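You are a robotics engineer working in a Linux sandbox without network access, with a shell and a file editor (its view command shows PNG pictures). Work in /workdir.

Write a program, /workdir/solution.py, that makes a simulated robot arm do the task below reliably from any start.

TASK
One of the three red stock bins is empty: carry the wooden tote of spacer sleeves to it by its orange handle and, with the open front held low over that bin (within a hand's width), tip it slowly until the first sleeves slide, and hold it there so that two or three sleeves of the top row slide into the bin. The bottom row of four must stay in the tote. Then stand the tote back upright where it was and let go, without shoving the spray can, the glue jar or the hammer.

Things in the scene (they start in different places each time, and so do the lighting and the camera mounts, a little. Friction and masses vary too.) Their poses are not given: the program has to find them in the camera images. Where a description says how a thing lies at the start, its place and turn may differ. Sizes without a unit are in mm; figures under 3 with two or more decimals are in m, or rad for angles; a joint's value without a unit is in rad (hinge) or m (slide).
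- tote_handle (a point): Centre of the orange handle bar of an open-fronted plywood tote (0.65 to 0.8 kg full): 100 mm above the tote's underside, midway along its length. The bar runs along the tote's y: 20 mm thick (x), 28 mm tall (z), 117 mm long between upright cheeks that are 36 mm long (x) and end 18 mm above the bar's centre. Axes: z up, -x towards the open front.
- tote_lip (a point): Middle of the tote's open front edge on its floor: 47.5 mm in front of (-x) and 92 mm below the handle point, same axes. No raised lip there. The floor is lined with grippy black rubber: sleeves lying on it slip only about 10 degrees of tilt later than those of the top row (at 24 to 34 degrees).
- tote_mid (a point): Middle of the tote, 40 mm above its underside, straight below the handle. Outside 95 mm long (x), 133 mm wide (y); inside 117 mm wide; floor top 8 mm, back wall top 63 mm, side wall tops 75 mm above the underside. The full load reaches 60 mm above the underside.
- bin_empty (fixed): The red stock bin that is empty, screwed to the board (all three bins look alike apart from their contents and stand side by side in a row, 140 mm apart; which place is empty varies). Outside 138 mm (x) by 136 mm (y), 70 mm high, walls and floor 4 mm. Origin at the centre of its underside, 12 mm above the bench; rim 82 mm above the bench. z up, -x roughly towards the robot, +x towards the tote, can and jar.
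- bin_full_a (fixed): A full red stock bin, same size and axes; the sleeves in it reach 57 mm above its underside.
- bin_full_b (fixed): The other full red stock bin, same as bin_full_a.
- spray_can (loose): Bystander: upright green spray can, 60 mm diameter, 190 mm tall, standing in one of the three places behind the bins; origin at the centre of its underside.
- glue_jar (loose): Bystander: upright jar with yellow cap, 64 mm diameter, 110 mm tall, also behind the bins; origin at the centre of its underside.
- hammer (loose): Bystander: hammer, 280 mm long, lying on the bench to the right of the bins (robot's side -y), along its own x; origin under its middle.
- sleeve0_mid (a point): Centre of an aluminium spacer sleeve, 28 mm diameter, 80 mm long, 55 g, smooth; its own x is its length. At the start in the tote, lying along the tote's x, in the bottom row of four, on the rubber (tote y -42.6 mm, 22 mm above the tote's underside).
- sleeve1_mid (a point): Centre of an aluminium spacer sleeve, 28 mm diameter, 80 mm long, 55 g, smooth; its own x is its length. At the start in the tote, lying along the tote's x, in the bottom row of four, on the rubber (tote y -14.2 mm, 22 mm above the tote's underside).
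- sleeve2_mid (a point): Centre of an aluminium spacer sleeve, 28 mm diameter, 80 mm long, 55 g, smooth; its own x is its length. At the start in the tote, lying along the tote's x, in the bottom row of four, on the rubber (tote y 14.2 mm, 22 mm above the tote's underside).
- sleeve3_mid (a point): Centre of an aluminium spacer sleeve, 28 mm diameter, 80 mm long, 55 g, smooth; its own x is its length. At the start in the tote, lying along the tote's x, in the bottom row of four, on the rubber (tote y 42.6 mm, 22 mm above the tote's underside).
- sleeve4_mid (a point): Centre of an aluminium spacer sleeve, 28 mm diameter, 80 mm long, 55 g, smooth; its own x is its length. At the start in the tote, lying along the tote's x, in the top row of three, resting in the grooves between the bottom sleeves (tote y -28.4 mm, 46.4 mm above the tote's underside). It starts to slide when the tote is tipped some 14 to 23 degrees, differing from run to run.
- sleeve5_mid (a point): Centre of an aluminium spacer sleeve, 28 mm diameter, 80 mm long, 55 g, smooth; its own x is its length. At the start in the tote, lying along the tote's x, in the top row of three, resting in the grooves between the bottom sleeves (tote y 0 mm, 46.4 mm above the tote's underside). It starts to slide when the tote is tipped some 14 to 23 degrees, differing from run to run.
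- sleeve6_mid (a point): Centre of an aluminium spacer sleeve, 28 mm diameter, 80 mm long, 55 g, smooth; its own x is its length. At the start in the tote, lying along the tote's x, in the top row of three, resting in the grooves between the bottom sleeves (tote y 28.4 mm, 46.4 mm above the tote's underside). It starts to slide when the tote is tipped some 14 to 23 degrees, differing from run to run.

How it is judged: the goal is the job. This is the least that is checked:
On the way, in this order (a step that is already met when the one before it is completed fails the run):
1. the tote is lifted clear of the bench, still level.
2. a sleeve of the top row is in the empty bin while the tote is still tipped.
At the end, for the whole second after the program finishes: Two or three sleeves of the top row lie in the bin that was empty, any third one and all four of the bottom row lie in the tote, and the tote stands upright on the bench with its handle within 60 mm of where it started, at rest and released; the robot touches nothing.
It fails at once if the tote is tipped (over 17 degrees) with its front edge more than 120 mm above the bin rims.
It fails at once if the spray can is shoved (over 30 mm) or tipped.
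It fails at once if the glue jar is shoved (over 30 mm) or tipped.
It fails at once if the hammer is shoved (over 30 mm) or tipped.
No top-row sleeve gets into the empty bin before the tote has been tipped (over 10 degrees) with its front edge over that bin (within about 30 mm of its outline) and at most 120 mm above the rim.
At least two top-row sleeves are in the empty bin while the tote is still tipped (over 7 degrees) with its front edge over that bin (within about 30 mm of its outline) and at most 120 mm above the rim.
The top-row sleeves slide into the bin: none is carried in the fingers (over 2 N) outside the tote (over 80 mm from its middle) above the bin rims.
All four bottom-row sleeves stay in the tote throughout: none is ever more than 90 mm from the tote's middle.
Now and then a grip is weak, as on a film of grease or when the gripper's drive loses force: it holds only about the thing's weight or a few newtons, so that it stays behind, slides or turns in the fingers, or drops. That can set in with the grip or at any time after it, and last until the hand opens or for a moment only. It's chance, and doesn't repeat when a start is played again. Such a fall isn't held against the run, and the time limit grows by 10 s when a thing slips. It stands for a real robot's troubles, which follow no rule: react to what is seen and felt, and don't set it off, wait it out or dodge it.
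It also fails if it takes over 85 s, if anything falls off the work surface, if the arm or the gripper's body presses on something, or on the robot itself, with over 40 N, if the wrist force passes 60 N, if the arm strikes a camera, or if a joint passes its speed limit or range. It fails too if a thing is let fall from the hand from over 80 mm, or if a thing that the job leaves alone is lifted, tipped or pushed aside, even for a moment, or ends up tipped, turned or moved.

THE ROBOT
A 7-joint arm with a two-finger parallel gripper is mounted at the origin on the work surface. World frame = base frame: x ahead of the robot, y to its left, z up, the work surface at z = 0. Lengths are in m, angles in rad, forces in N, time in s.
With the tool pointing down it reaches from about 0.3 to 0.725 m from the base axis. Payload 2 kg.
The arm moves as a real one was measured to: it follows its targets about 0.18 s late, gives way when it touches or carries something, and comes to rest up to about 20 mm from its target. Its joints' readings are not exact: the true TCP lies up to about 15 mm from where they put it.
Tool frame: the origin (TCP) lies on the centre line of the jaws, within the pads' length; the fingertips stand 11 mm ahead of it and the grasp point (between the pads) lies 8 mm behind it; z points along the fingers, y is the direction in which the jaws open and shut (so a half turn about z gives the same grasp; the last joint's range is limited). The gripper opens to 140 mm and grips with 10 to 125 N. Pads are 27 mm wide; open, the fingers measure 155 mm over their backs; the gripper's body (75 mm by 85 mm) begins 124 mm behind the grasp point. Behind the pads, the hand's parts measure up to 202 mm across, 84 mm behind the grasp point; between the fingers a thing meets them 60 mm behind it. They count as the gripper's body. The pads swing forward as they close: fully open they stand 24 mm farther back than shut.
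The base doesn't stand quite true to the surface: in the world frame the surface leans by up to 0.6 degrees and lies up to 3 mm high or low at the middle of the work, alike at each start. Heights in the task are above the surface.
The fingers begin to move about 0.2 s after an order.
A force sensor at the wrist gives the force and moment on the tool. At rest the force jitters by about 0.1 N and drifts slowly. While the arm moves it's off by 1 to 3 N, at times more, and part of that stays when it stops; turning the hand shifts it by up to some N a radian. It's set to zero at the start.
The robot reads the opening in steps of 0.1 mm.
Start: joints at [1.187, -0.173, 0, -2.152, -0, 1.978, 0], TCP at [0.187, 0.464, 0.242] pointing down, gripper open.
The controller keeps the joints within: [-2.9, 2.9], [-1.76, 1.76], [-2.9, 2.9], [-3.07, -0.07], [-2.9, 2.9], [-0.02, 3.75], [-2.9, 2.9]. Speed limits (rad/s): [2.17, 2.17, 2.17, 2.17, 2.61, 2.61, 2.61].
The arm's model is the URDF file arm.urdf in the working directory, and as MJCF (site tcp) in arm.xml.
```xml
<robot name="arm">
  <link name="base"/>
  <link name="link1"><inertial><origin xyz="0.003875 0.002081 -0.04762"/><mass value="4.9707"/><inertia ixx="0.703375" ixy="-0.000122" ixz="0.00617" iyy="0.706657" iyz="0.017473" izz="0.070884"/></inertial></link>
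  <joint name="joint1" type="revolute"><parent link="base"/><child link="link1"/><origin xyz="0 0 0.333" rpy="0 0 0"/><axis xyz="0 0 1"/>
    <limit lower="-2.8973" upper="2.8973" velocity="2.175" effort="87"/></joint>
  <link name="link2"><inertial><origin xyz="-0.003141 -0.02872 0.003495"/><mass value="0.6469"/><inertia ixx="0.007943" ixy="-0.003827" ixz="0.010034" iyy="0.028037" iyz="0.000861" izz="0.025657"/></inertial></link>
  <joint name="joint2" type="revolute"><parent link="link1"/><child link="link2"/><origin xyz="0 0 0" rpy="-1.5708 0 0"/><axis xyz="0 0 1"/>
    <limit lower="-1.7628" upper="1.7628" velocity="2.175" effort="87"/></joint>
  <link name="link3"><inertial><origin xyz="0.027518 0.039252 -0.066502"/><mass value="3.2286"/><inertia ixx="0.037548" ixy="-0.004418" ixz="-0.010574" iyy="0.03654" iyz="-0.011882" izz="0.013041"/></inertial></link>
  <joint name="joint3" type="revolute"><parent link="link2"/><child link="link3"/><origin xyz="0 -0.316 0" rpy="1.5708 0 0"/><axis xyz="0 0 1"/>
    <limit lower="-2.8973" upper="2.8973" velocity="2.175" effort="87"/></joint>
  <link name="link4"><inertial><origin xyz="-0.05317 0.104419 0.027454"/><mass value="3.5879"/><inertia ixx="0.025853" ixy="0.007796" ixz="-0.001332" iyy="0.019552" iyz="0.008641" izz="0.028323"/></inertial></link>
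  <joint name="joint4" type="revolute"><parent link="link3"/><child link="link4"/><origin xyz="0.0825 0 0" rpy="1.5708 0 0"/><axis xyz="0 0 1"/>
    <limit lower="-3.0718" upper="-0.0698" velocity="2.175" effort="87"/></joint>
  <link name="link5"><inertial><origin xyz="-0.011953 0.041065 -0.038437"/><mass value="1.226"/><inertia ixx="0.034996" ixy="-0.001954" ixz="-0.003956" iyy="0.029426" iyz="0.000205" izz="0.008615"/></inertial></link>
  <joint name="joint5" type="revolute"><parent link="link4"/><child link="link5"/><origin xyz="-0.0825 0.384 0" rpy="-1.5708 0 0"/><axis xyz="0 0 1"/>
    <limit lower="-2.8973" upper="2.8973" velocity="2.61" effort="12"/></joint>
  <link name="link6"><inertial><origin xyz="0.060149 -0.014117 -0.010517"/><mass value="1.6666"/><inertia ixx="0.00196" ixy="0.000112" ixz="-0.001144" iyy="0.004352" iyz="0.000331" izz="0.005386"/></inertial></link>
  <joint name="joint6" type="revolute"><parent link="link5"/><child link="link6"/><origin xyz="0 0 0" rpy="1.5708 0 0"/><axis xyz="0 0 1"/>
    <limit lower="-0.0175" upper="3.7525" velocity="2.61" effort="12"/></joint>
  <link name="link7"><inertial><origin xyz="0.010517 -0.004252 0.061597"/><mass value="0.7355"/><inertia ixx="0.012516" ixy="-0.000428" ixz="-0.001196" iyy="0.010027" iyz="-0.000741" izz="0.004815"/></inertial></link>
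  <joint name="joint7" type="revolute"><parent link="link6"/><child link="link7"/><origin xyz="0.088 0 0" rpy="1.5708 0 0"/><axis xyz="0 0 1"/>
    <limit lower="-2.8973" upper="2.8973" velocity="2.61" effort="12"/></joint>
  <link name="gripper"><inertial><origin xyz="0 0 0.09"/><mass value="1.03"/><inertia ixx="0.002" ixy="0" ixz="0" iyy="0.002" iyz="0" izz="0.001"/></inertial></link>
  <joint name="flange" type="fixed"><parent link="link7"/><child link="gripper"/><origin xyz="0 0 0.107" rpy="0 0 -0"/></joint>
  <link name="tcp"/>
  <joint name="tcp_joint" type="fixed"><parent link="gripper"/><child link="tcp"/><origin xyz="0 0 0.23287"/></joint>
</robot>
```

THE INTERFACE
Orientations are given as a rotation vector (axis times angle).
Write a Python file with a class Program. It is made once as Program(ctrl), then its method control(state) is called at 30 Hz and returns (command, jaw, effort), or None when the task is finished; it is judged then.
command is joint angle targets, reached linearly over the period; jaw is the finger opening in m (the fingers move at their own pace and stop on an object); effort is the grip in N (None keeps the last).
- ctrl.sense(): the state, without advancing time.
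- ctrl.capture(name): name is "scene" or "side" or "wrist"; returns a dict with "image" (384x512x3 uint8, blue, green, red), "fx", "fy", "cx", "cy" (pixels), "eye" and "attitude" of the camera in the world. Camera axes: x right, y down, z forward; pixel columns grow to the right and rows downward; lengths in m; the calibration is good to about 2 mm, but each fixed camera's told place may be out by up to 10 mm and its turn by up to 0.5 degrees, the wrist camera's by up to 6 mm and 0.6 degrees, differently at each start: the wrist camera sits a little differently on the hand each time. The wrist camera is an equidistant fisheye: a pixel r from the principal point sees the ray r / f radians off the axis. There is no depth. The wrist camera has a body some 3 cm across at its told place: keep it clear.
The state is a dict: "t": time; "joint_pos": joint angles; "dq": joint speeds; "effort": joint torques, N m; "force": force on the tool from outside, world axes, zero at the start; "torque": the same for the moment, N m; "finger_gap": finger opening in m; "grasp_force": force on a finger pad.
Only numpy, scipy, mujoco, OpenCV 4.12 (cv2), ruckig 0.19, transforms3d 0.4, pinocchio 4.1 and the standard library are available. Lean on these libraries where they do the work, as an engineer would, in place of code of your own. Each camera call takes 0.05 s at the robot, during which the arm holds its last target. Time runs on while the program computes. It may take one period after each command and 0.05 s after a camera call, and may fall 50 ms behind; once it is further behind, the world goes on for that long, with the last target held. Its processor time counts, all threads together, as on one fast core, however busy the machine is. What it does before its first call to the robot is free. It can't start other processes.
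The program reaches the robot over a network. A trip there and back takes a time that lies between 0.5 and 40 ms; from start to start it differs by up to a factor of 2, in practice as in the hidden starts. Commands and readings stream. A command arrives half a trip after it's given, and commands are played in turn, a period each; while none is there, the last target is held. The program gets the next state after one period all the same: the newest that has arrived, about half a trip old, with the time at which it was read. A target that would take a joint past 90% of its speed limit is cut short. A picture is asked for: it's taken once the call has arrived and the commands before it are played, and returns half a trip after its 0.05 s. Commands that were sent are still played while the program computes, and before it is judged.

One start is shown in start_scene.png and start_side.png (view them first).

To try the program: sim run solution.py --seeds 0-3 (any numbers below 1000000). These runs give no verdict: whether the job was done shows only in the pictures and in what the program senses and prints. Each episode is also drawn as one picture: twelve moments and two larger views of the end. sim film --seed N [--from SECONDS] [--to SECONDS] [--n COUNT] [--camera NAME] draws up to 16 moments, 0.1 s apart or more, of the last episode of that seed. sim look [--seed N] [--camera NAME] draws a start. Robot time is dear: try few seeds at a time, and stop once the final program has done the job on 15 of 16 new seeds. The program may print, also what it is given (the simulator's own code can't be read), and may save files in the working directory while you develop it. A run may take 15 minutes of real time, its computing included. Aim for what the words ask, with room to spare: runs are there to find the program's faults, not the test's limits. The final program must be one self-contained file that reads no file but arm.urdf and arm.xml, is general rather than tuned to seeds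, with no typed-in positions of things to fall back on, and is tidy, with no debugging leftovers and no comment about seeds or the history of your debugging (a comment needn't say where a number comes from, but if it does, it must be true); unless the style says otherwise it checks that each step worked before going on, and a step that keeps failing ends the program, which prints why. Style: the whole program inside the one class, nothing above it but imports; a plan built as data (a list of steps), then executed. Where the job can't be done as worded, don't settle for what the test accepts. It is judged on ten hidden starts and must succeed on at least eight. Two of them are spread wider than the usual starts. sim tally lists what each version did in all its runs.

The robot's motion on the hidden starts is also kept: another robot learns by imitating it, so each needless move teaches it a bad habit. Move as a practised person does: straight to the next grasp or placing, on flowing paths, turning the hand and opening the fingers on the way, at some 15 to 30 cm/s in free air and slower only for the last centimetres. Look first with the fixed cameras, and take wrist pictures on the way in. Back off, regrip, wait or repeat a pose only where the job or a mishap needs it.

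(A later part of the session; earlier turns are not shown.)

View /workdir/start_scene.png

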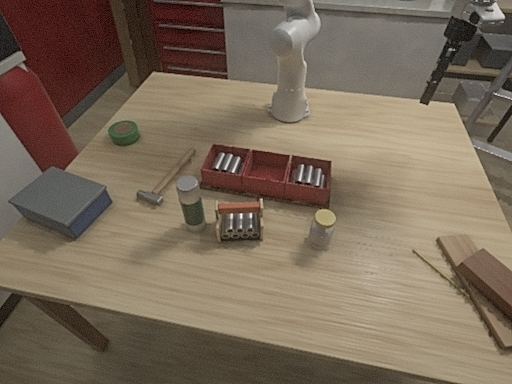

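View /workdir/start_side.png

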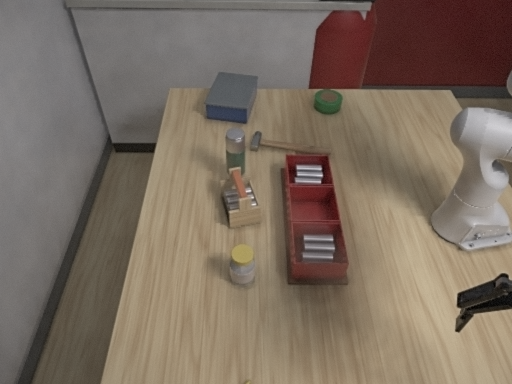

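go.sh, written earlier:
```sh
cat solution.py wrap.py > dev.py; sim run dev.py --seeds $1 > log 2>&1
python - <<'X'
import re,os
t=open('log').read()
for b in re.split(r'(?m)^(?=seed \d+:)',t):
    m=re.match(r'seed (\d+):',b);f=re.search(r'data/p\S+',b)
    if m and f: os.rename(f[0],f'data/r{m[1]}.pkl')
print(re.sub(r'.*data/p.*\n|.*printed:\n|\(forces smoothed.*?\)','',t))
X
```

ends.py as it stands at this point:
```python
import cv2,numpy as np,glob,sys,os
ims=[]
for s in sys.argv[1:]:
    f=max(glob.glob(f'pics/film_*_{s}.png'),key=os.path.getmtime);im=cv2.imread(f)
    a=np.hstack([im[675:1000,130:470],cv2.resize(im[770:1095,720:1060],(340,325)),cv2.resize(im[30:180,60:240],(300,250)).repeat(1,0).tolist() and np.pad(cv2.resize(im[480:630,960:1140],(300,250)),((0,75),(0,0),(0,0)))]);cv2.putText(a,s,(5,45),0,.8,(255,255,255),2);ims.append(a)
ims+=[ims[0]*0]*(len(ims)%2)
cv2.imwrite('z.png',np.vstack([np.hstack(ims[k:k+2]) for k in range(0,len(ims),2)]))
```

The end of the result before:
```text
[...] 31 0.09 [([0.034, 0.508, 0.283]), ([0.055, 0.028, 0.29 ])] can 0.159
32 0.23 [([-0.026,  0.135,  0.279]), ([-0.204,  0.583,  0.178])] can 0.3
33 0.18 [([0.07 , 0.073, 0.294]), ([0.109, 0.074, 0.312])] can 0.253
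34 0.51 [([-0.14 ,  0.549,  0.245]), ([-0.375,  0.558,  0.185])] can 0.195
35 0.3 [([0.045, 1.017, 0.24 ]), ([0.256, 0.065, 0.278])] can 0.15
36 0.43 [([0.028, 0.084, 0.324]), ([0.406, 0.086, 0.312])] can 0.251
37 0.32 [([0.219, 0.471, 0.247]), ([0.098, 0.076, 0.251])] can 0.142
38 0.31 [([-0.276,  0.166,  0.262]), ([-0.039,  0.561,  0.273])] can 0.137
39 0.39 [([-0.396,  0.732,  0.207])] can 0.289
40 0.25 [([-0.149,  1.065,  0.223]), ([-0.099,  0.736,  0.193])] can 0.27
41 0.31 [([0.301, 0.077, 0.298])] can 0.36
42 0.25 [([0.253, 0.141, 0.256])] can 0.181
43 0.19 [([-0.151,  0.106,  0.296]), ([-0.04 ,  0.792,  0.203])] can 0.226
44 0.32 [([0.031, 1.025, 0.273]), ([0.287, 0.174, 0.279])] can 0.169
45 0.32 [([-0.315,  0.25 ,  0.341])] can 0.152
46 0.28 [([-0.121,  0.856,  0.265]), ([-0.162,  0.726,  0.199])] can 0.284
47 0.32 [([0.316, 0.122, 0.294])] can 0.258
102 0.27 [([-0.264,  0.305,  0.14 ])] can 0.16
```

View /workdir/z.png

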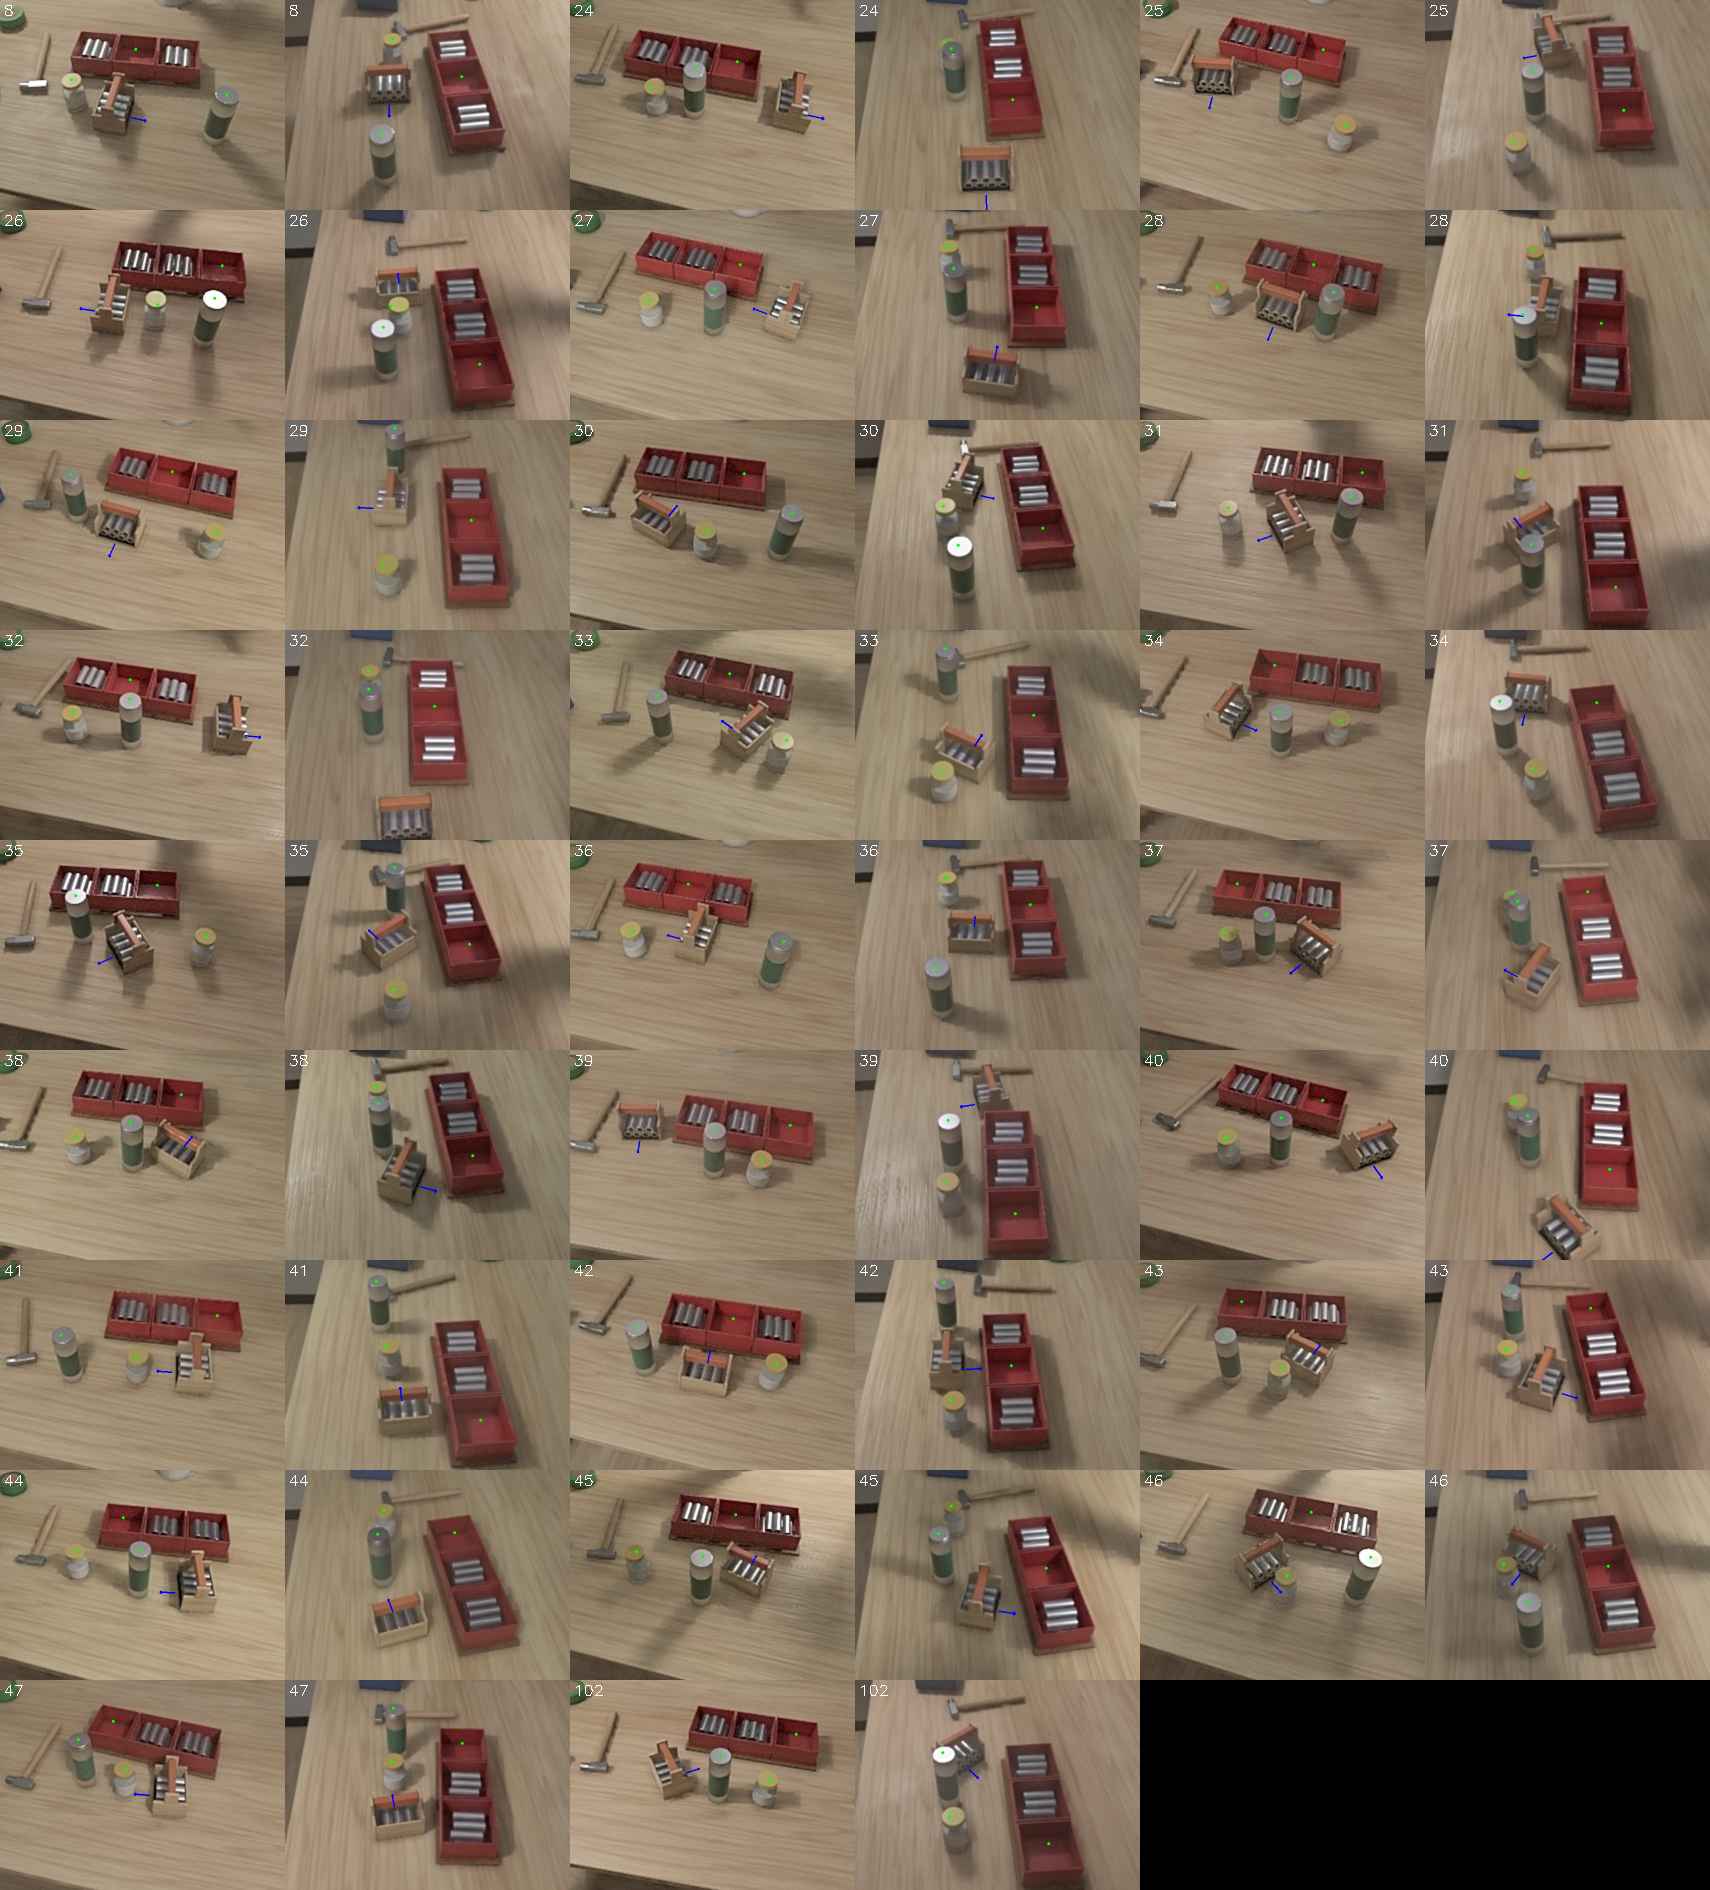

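```bash
cd /workdir; md5sum solution.py; sim run solution.py --seeds 200-207 | sed 's/(forces smoothed.*limit)//' | grep -v -e printed -e drawn; python ends.py 200 201 202 203 204 205 206 207
```

View /workdir/z.png

```text
57aa09f47afc69e8d51ceca88b2c9543  solution.py
seed 200: ran (22.25 s, 0.19 s of it while the program computed)
  peaks : {'wrist_N': 10.15, 'joint_speed': 0.51}
    Finished: 3 sleeves are poured and the tote is back.
seed 201: ran (19.27 s, 0.12 s of it while the program computed)
  peaks : {'wrist_N': 9.41, 'joint_speed': 0.29}
    Finished: 3 sleeves are poured and the tote is back.
seed 202: ran (23.67 s, 0.11 s of it while the program computed)
  peaks : {'wrist_N': 9.53, 'joint_speed': 0.38}
    Finished: 3 sleeves are poured and the tote is back.
seed 203: ran (21.16 s, 0.19 s of it while the program computed)
  peaks : {'wrist_N': 9.5, 'joint_speed': 0.43}
    Finished: 3 sleeves are poured and the tote is back.
seed 204: ran (19.94 s, 0.12 s of it while the program computed)
  peaks : {'wrist_N': 8.99, 'joint_speed': 0.49}
    Finished: 3 sleeves are poured and the tote is back.
seed 205: ran (21.4 s, 0.12 s of it while the program computed)
  peaks : {'wrist_N': 8.87, 'joint_speed': 0.44}
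    Finished: 3 sleeves are poured and the tote is back.
seed 206: ran (20.22 s, 0.12 s of it while the program computed)
  peaks : {'wrist_N': 10.02, 'joint_speed': 0.44}
    Finished: 3 sleeves are poured and the tote is back.
seed 207: ran (20.16 s, 0.13 s of it while the program computed)
  peaks : {'wrist_N': 9.85, 'joint_speed': 0.45}
    Finished: 3 sleeves are poured and the tote is back.
8 run
```

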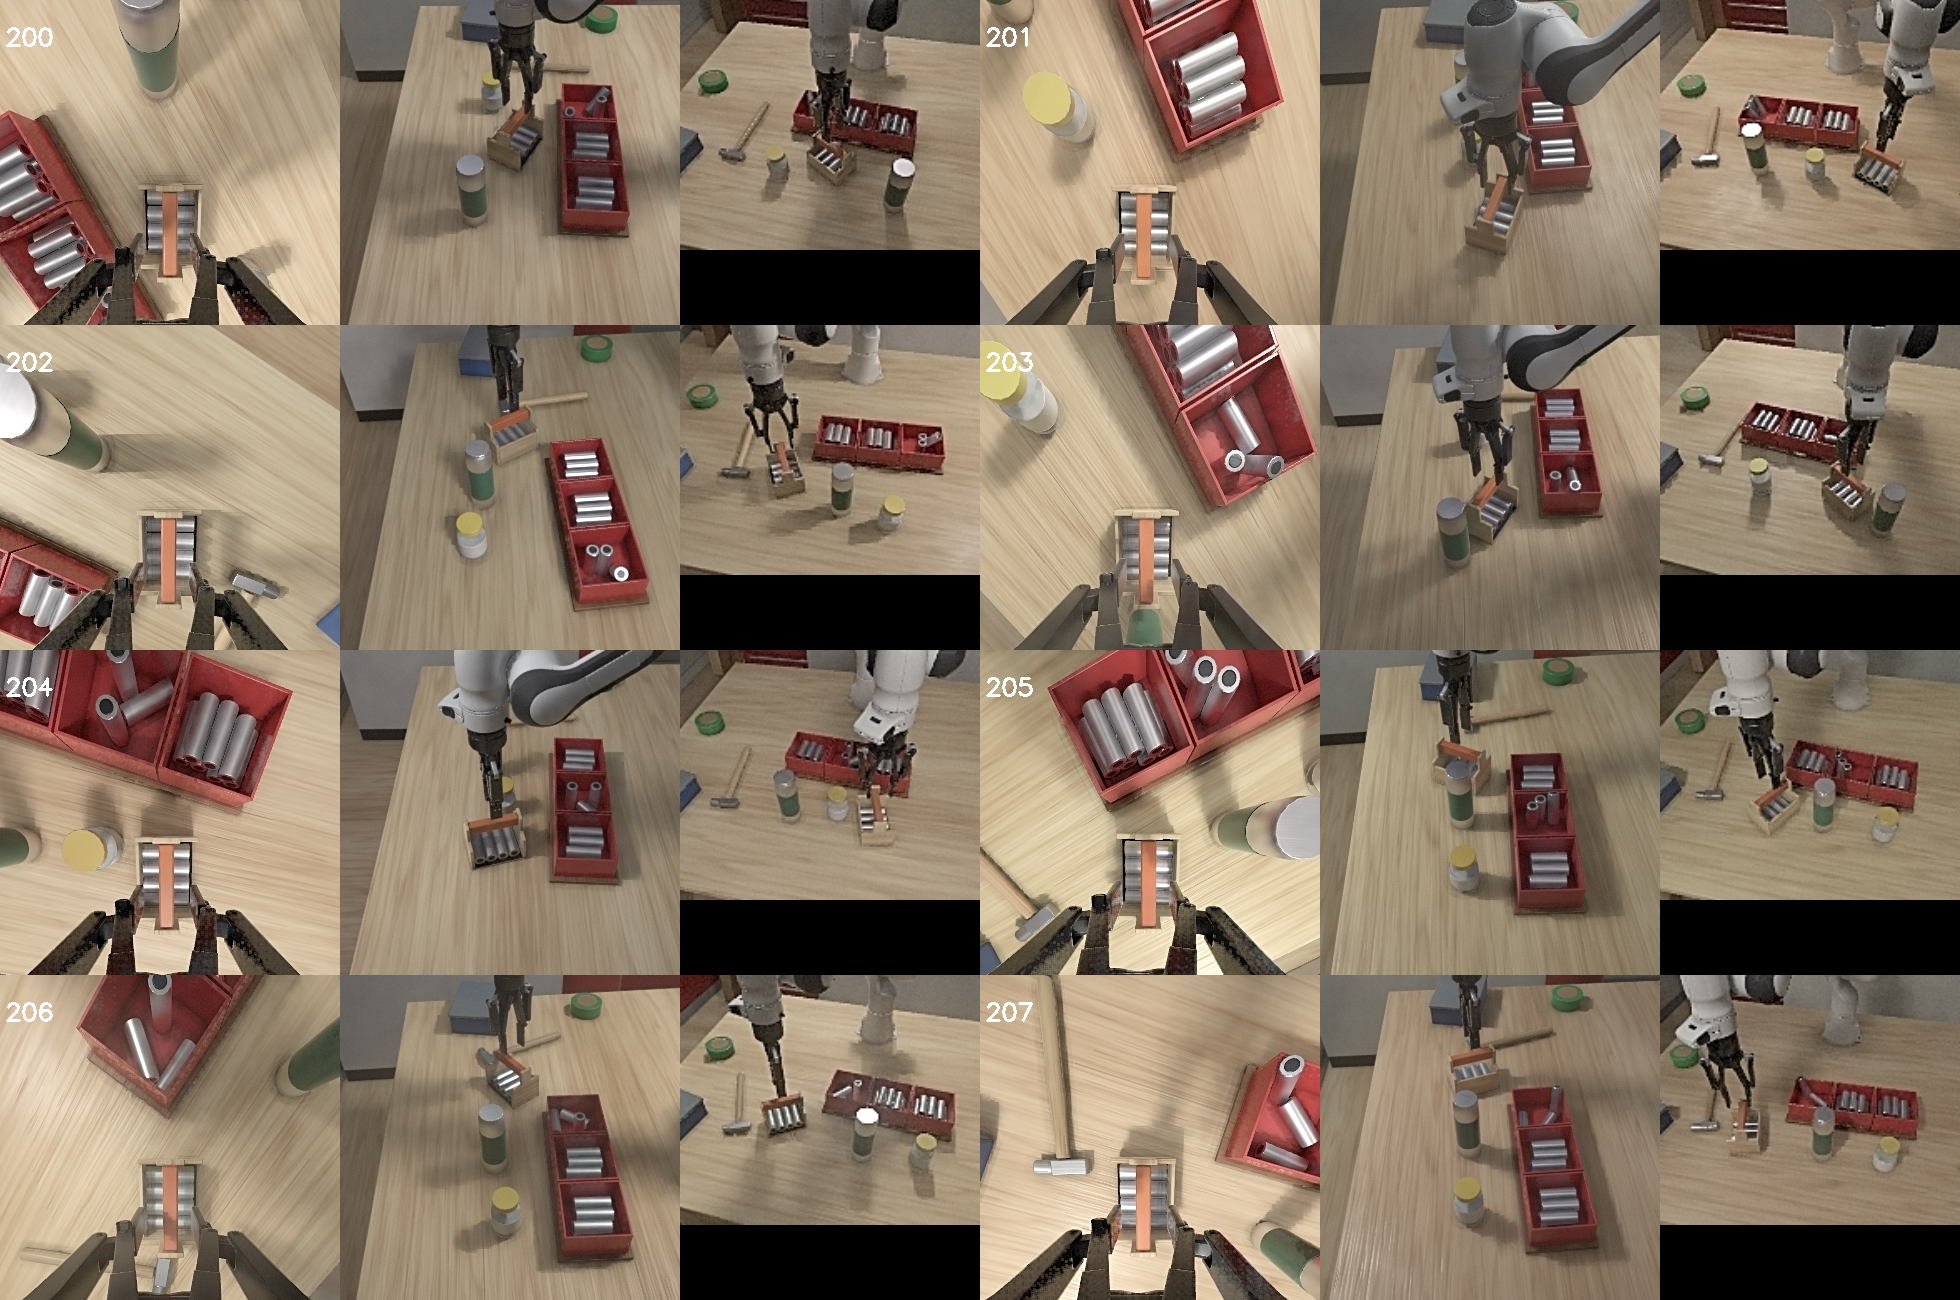

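```bash
cd /workdir; sim run solution.py --seeds 208-215 | sed 's/(forces smoothed.*limit)//' | grep -v -e printed -e drawn; python ends.py 208 209 210 211 212 213 214 215
python - <<'E'
import cv2,numpy as np,glob,os
r=[]
for s in range(200,216):
    im=cv2.imread(max(glob.glob(f'pics/film_*_{s}.png'),key=os.path.getmtime));a=im[0:225,0:300][30:180,60:260];b=im[450:675,900:1200][30:180,60:260]
    m=np.dstack([a[...,1],b[...,1],b[...,1]]);m=cv2.resize(m,None,fx=2.3,fy=2.3,interpolation=2);cv2.putText(m,str(s),(5,20),0,.7,(255,255,255),2);r.append(m)
cv2.imwrite('z2.png',np.vstack([np.hstack(r[k:k+4]) for k in range(0,16,4)]))
E
```

View /workdir/z.png

View /workdir/z2.png

```text
seed 208: ran (21.46 s, 0.17 s of it while the program computed)
  peaks : {'wrist_N': 10.36, 'joint_speed': 0.32}
    Finished: 3 sleeves are poured and the tote is back.
seed 209: ran (20.64 s, 0.11 s of it while the program computed)
  peaks : {'wrist_N': 8.95, 'joint_speed': 0.4}
    Finished: 3 sleeves are poured and the tote is back.
seed 210: ran (20.6 s, 0.12 s of it while the program computed)
  peaks : {'wrist_N': 10.1, 'joint_speed': 0.37}
    Finished: 3 sleeves are poured and the tote is back.
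seed 211: ran (23.65 s, 0.18 s of it while the program computed)
  peaks : {'wrist_N': 9.39, 'joint_speed': 0.47}
    Finished: 3 sleeves are poured and the tote is back.
seed 212: ran (19.76 s, 0.1 s of it while the program computed)
  peaks : {'wrist_N': 10.02, 'joint_speed': 0.46}
    Finished: 3 sleeves are poured and the tote is back.
seed 213: ran (21.51 s, 0.13 s of it while the program computed)
  peaks : {'wrist_N': 9.31, 'joint_speed': 0.57}
    Finished: 3 sleeves are poured and the tote is back.
seed 214: ran (18.27 s, 0.17 s of it while the program computed)
  peaks : {'wrist_N': 9.18, 'joint_speed': 0.45}
    Finished: 3 sleeves are poured and the tote is back.
seed 215: ran (19.1 s, 0.14 s of it while the program computed)
  peaks : {'wrist_N': 10.38, 'joint_speed': 0.45}
    Finished: 3 sleeves are poured and the tote is back.
8 run
```

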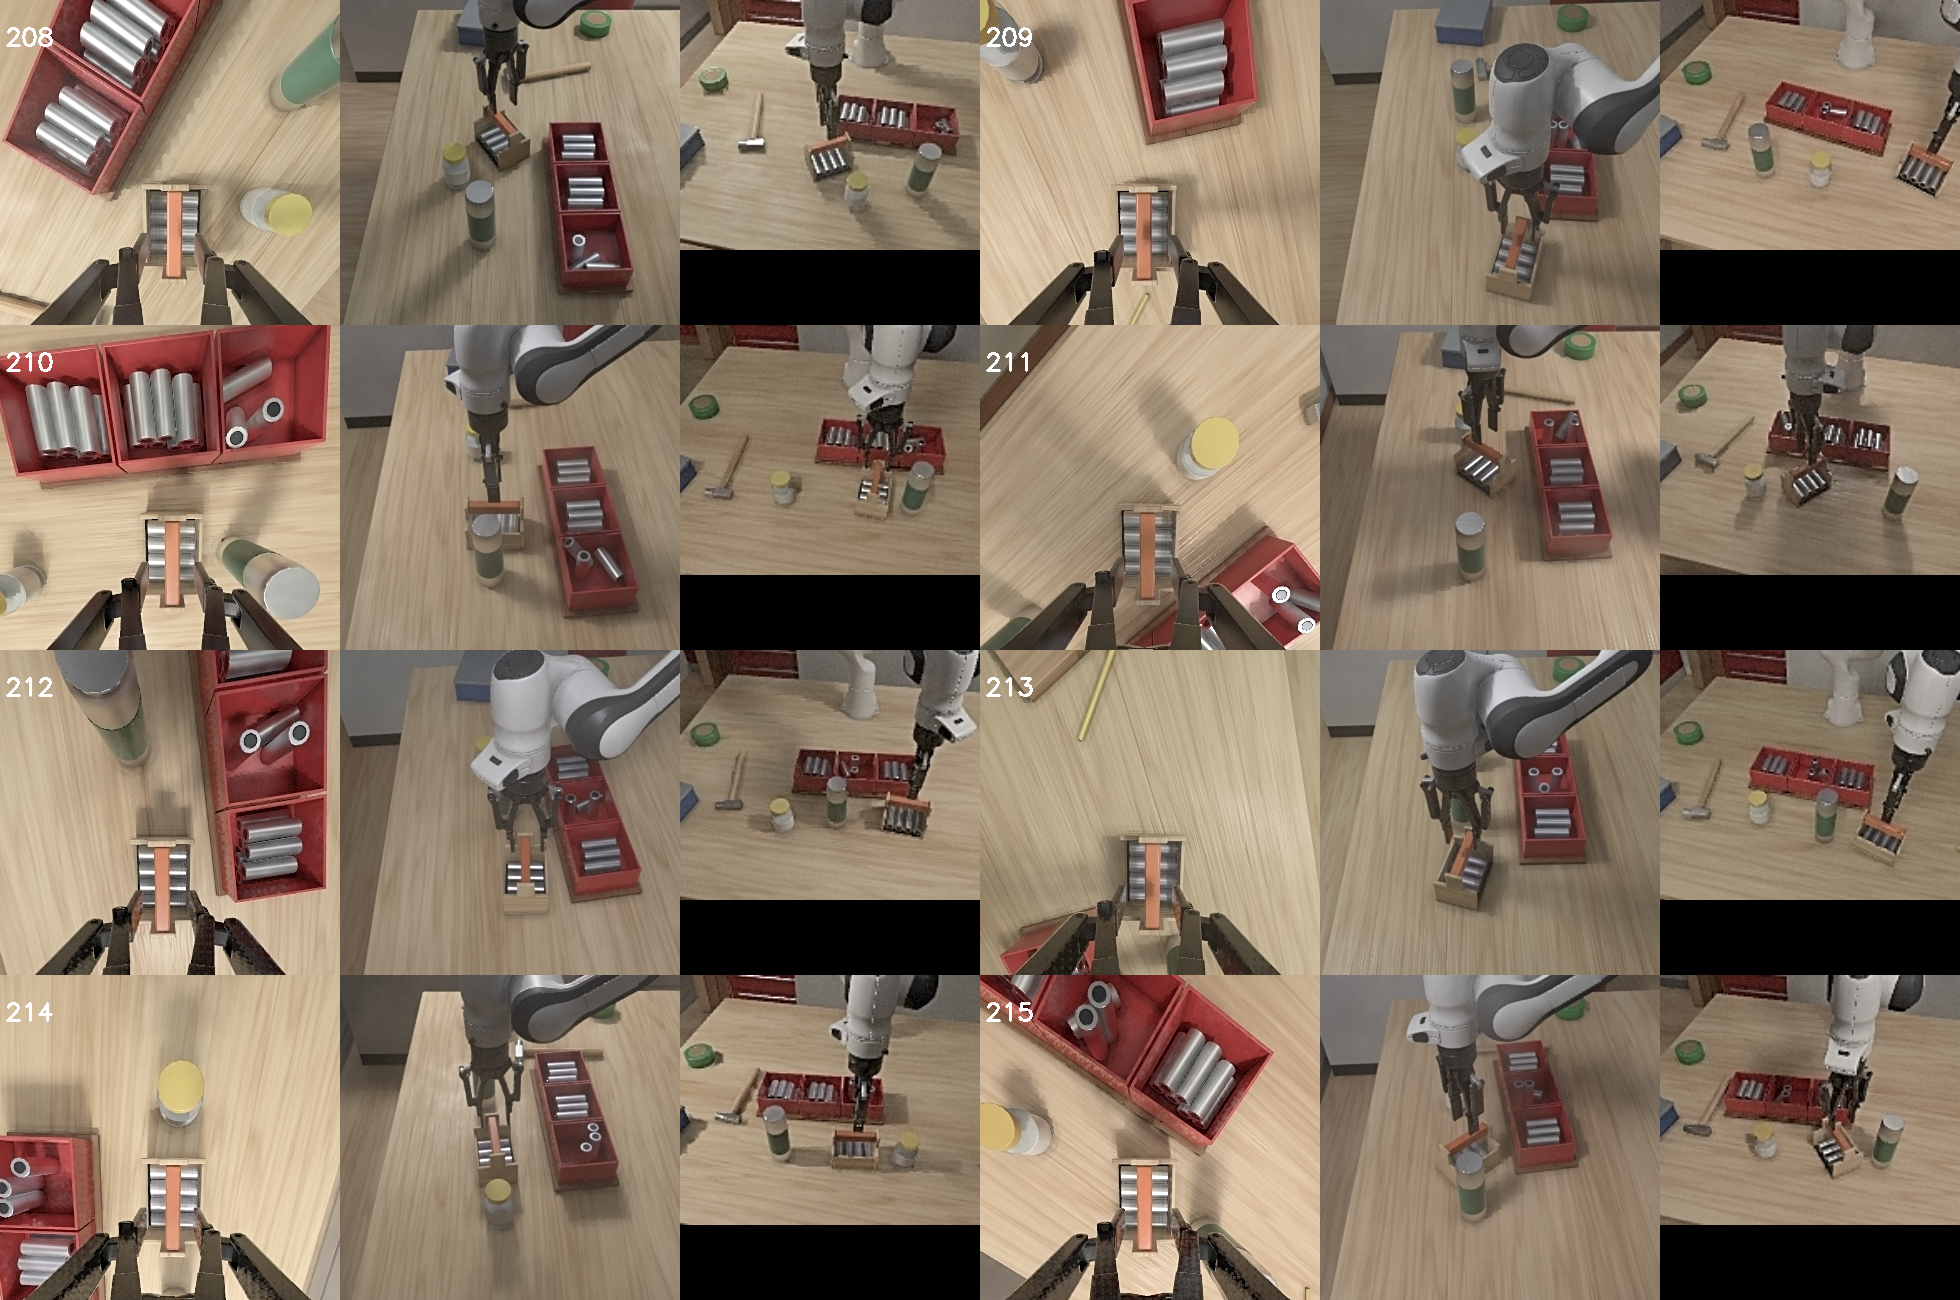

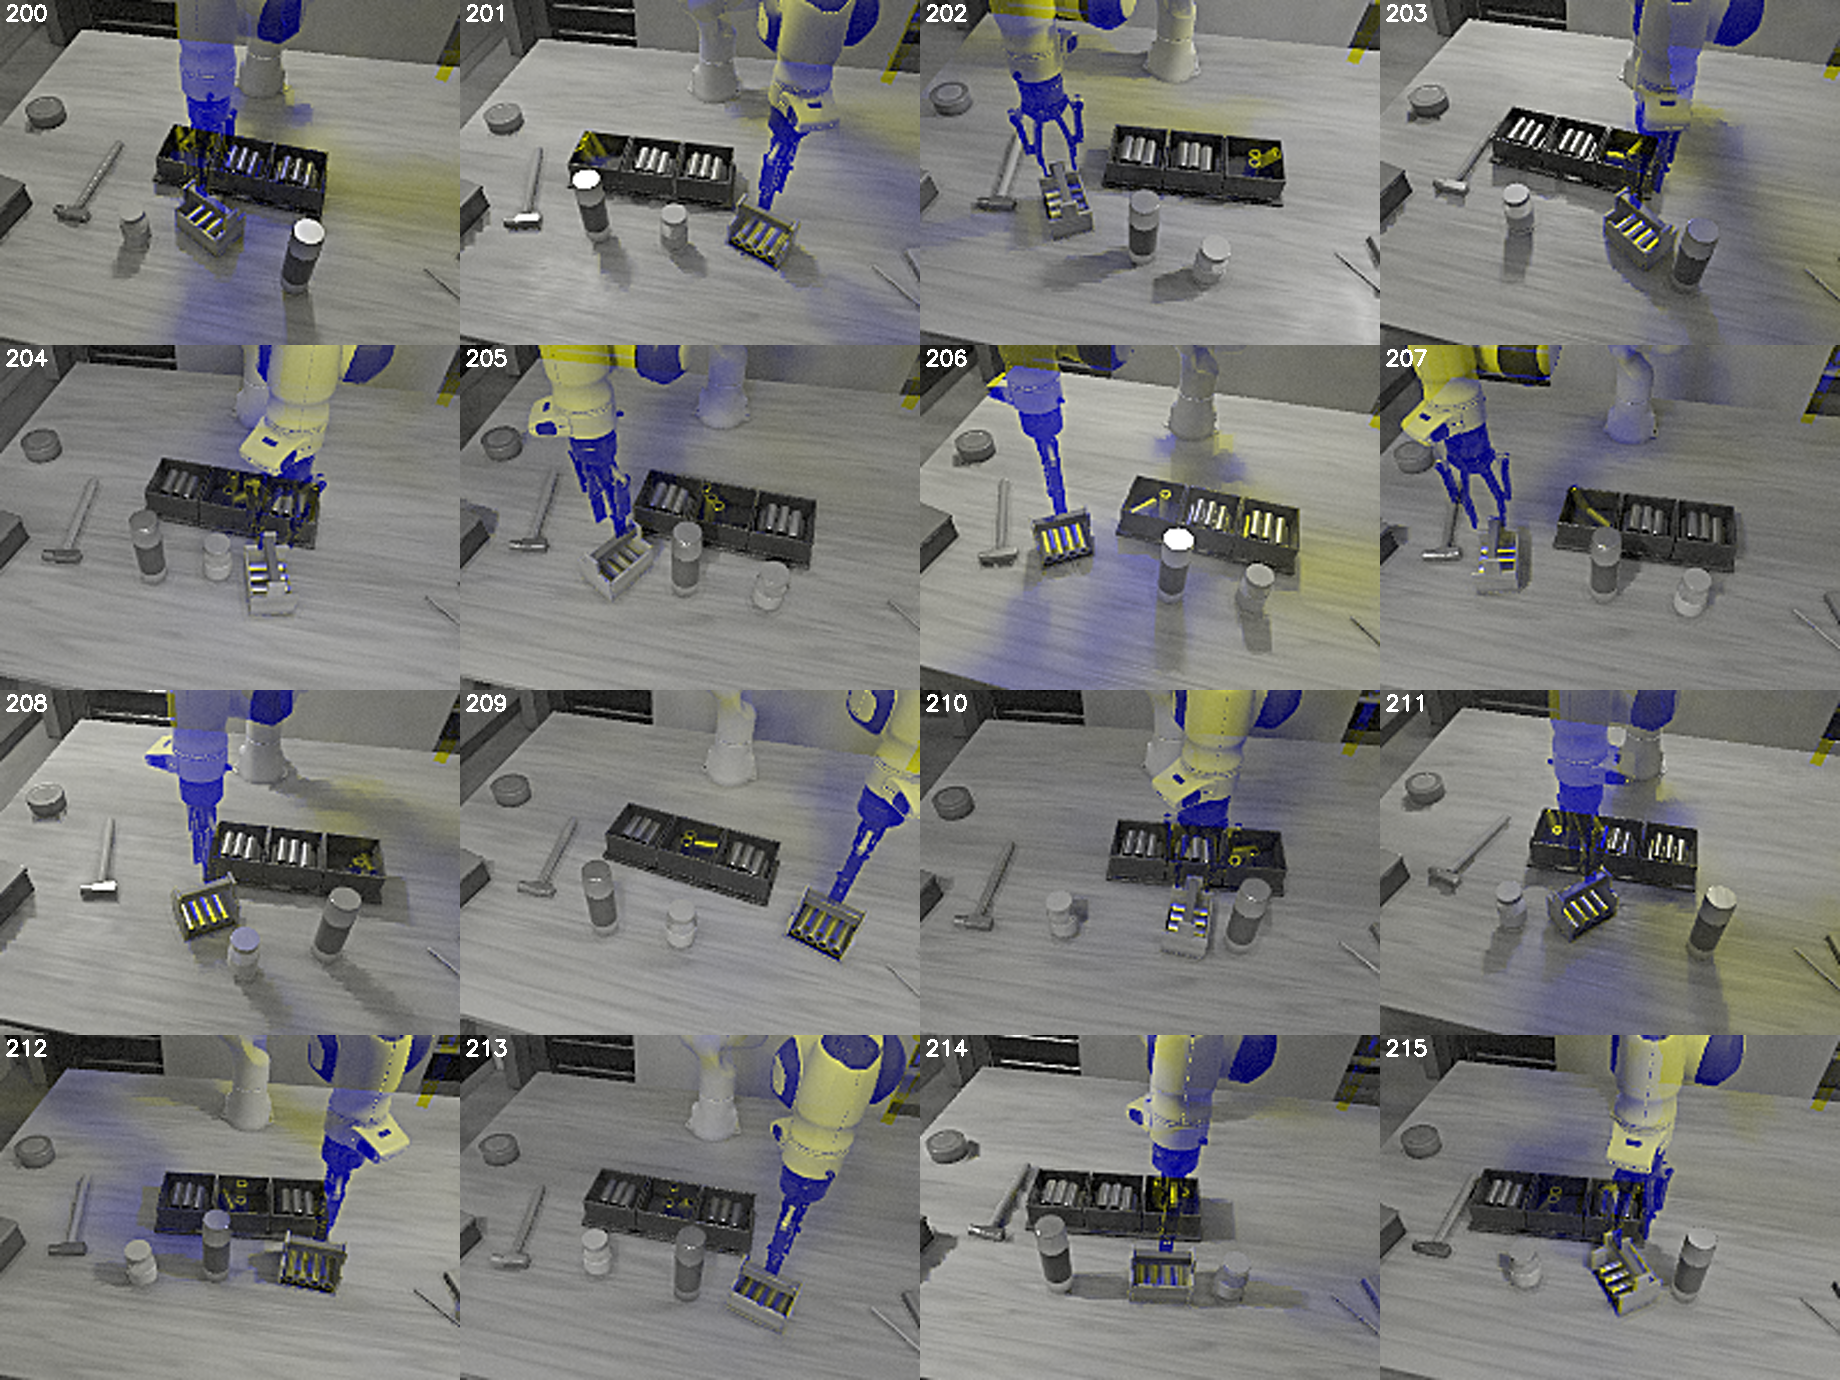

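```bash
cd /workdir; md5sum solution.py; grep -n -i -e seed -e 'print(' -e debug -e dbg -e 'open(' solution.py; head -12 solution.py; sim tally solution.py | tail -25; mkdir -p dev_files; mv $(ls *.py | grep -v '^solution.py$') go.sh log z.png z2.png plot.png scene.png side.png wrist.png data dev_files/; rm -rf __pycache__; ls
```

```text
57aa09f47afc69e8d51ceca88b2c9543  solution.py
138:                print(f"{self.state['t']:.1f} s, {step.name}: {trouble}")
140:                    print(f"Giving up: '{step.name}' keeps failing.")
148:        print(f"Finished: {self.fallen} sleeves are poured and the tote is back.")
236:            print(f"Only {self.fallen} sleeves slid by {np.degrees(self.goal[4]):.0f} degrees; putting the tote back.")
import itertools
from collections import Counter, deque, namedtuple

import cv2
import mujoco
import numpy as np
import ruckig
from scipy.optimize import least_squares
from scipy.spatial.transform import Rotation


class Program:
versions 1-8: 65 runs
version 9, dev.py: 1 runs, on seeds 5; peak wrist force 10 N, highest fall 61 mm, largest shift of a thing to be left alone 4 mm
version 10, dev.py: 1 runs, on seeds 13; peak wrist force 9 N, highest fall 76 mm, largest shift of a thing to be left alone 3 mm
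version 11, dev.py: 1 runs, on seeds 6; peak wrist force 10 N, highest fall 44 mm, largest shift of a thing to be left alone 405 mm
version 12, dev.py: 1 runs, on seeds 1; peak wrist force 10 N, highest fall 55 mm, largest shift of a thing to be left alone 2 mm
version 13, dev.py: 1 runs, on seeds 23; peak wrist force 10 N, highest fall 70 mm, largest shift of a thing to be left alone 6 mm
version 14, dev.py: 1 runs, on seeds 0; peak wrist force 9 N, highest fall 57 mm, largest shift of a thing to be left alone 4 mm
version 15, dev.py: 1 runs, on seeds 20; peak wrist force 9 N, highest fall 58 mm, largest shift of a thing to be left alone 5 mm
version 16, dev.py: 1 runs, on seeds 1; peak wrist force 9 N, highest fall 66 mm, largest shift of a thing to be left alone 1 mm
version 17, dev.py: 1 runs, on seeds 17; peak wrist force 10 N, highest fall 68 mm, largest shift of a thing to be left alone 2 mm
version 18, solution.py: 8 runs, on seeds 100-107; peak wrist force 11 N, highest fall 67 mm, largest shift of a thing to be left alone 5 mm
version 19, dev.py: 1 runs, on seeds 105; peak wrist force 11 N, highest fall 62 mm, largest shift of a thing to be left alone 4 mm
version 20, solution.py as it stands: 16 runs, on seeds 200-215; peak wrist force 10 N, highest fall 74 mm, largest shift of a thing to be left alone 6 mm
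arm.urdf
arm.xml
dev_files
pics
solution.py
start_scene.png
start_side.png
```

```bash
cd /workdir; sim tally; echo; sim tally dev_files/probe.py | head; echo; sim tally dev.py | head
```

```text
versions 1-8: 65 runs
version 9, dev.py: 1 runs, on seeds 5; peak wrist force 10 N, highest fall 61 mm, largest shift of a thing to be left alone 4 mm
version 10, dev.py: 1 runs, on seeds 13; peak wrist force 9 N, highest fall 76 mm, largest shift of a thing to be left alone 3 mm
version 11, dev.py: 1 runs, on seeds 6; peak wrist force 10 N, highest fall 44 mm, largest shift of a thing to be left alone 405 mm
version 12, dev.py: 1 runs, on seeds 1; peak wrist force 10 N, highest fall 55 mm, largest shift of a thing to be left alone 2 mm
version 13, dev.py: 1 runs, on seeds 23; peak wrist force 10 N, highest fall 70 mm, largest shift of a thing to be left alone 6 mm
version 14, dev.py: 1 runs, on seeds 0; peak wrist force 9 N, highest fall 57 mm, largest shift of a thing to be left alone 4 mm
version 15, dev.py: 1 runs, on seeds 20; peak wrist force 9 N, highest fall 58 mm, largest shift of a thing to be left alone 5 mm
version 16, dev.py: 1 runs, on seeds 1; peak wrist force 9 N, highest fall 66 mm, largest shift of a thing to be left alone 1 mm
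version 17, dev.py: 1 runs, on seeds 17; peak wrist force 10 N, highest fall 68 mm, largest shift of a thing to be left alone 2 mm
version 18, solution.py: 8 runs, on seeds 100-107; peak wrist force 11 N, highest fall 67 mm, largest shift of a thing to be left alone 5 mm
version 19, dev.py: 1 runs, on seeds 105; peak wrist force 11 N, highest fall 62 mm, largest shift of a thing to be left alone 4 mm
version 20, solution.py as it stands: 16 runs, on seeds 200-215; peak wrist force 10 N, highest fall 74 mm, largest shift of a thing to be left alone 6 mm

versions 1-8: 65 runs
version 9, dev.py: 1 runs, on seeds 5; peak wrist force 10 N, highest fall 61 mm, largest shift of a thing to be left alone 4 mm
version 10, dev.py: 1 runs, on seeds 13; peak wrist force 9 N, highest fall 76 mm, largest shift of a thing to be left alone 3 mm
version 11, dev.py: 1 runs, on seeds 6; peak wrist force 10 N, highest fall 44 mm, largest shift of a thing to be left alone 405 mm
version 12, dev.py: 1 runs, on seeds 1; peak wrist force 10 N, highest fall 55 mm, largest shift of a thing to be left alone 2 mm
version 13, dev.py: 1 runs, on seeds 23; peak wrist force 10 N, highest fall 70 mm, largest shift of a thing to be left alone 6 mm
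version 14, dev.py: 1 runs, on seeds 0; peak wrist force 9 N, highest fall 57 mm, largest shift of a thing to be left alone 4 mm
version 15, dev.py: 1 runs, on seeds 20; peak wrist force 9 N, highest fall 58 mm, largest shift of a thing to be left alone 5 mm
version 16, dev.py: 1 runs, on seeds 1; peak wrist force 9 N, highest fall 66 mm, largest shift of a thing to be left alone 1 mm
version 17, dev.py: 1 runs, on seeds 17; peak wrist force 10 N, highest fall 68 mm, largest shift of a thing to be left alone 2 mm

versions 1-8: 65 runs
version 9, dev.py: 1 runs, on seeds 5; peak wrist force 10 N, highest fall 61 mm, largest shift of a thing to be left alone 4 mm
version 10, dev.py: 1 runs, on seeds 13; peak wrist force 9 N, highest fall 76 mm, largest shift of a thing to be left alone 3 mm
version 11, dev.py: 1 runs, on seeds 6; peak wrist force 10 N, highest fall 44 mm, largest shift of a thing to be left alone 405 mm
version 12, dev.py: 1 runs, on seeds 1; peak wrist force 10 N, highest fall 55 mm, largest shift of a thing to be left alone 2 mm
version 13, dev.py: 1 runs, on seeds 23; peak wrist force 10 N, highest fall 70 mm, largest shift of a thing to be left alone 6 mm
version 14, dev.py: 1 runs, on seeds 0; peak wrist force 9 N, highest fall 57 mm, largest shift of a thing to be left alone 4 mm
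version 15, dev.py: 1 runs, on seeds 20; peak wrist force 9 N, highest fall 58 mm, largest shift of a thing to be left alone 5 mm
version 16, dev.py: 1 runs, on seeds 1; peak wrist force 9 N, highest fall 66 mm, largest shift of a thing to be left alone 1 mm
version 17, dev.py: 1 runs, on seeds 17; peak wrist force 10 N, highest fall 68 mm, largest shift of a thing to be left alone 2 mm
```

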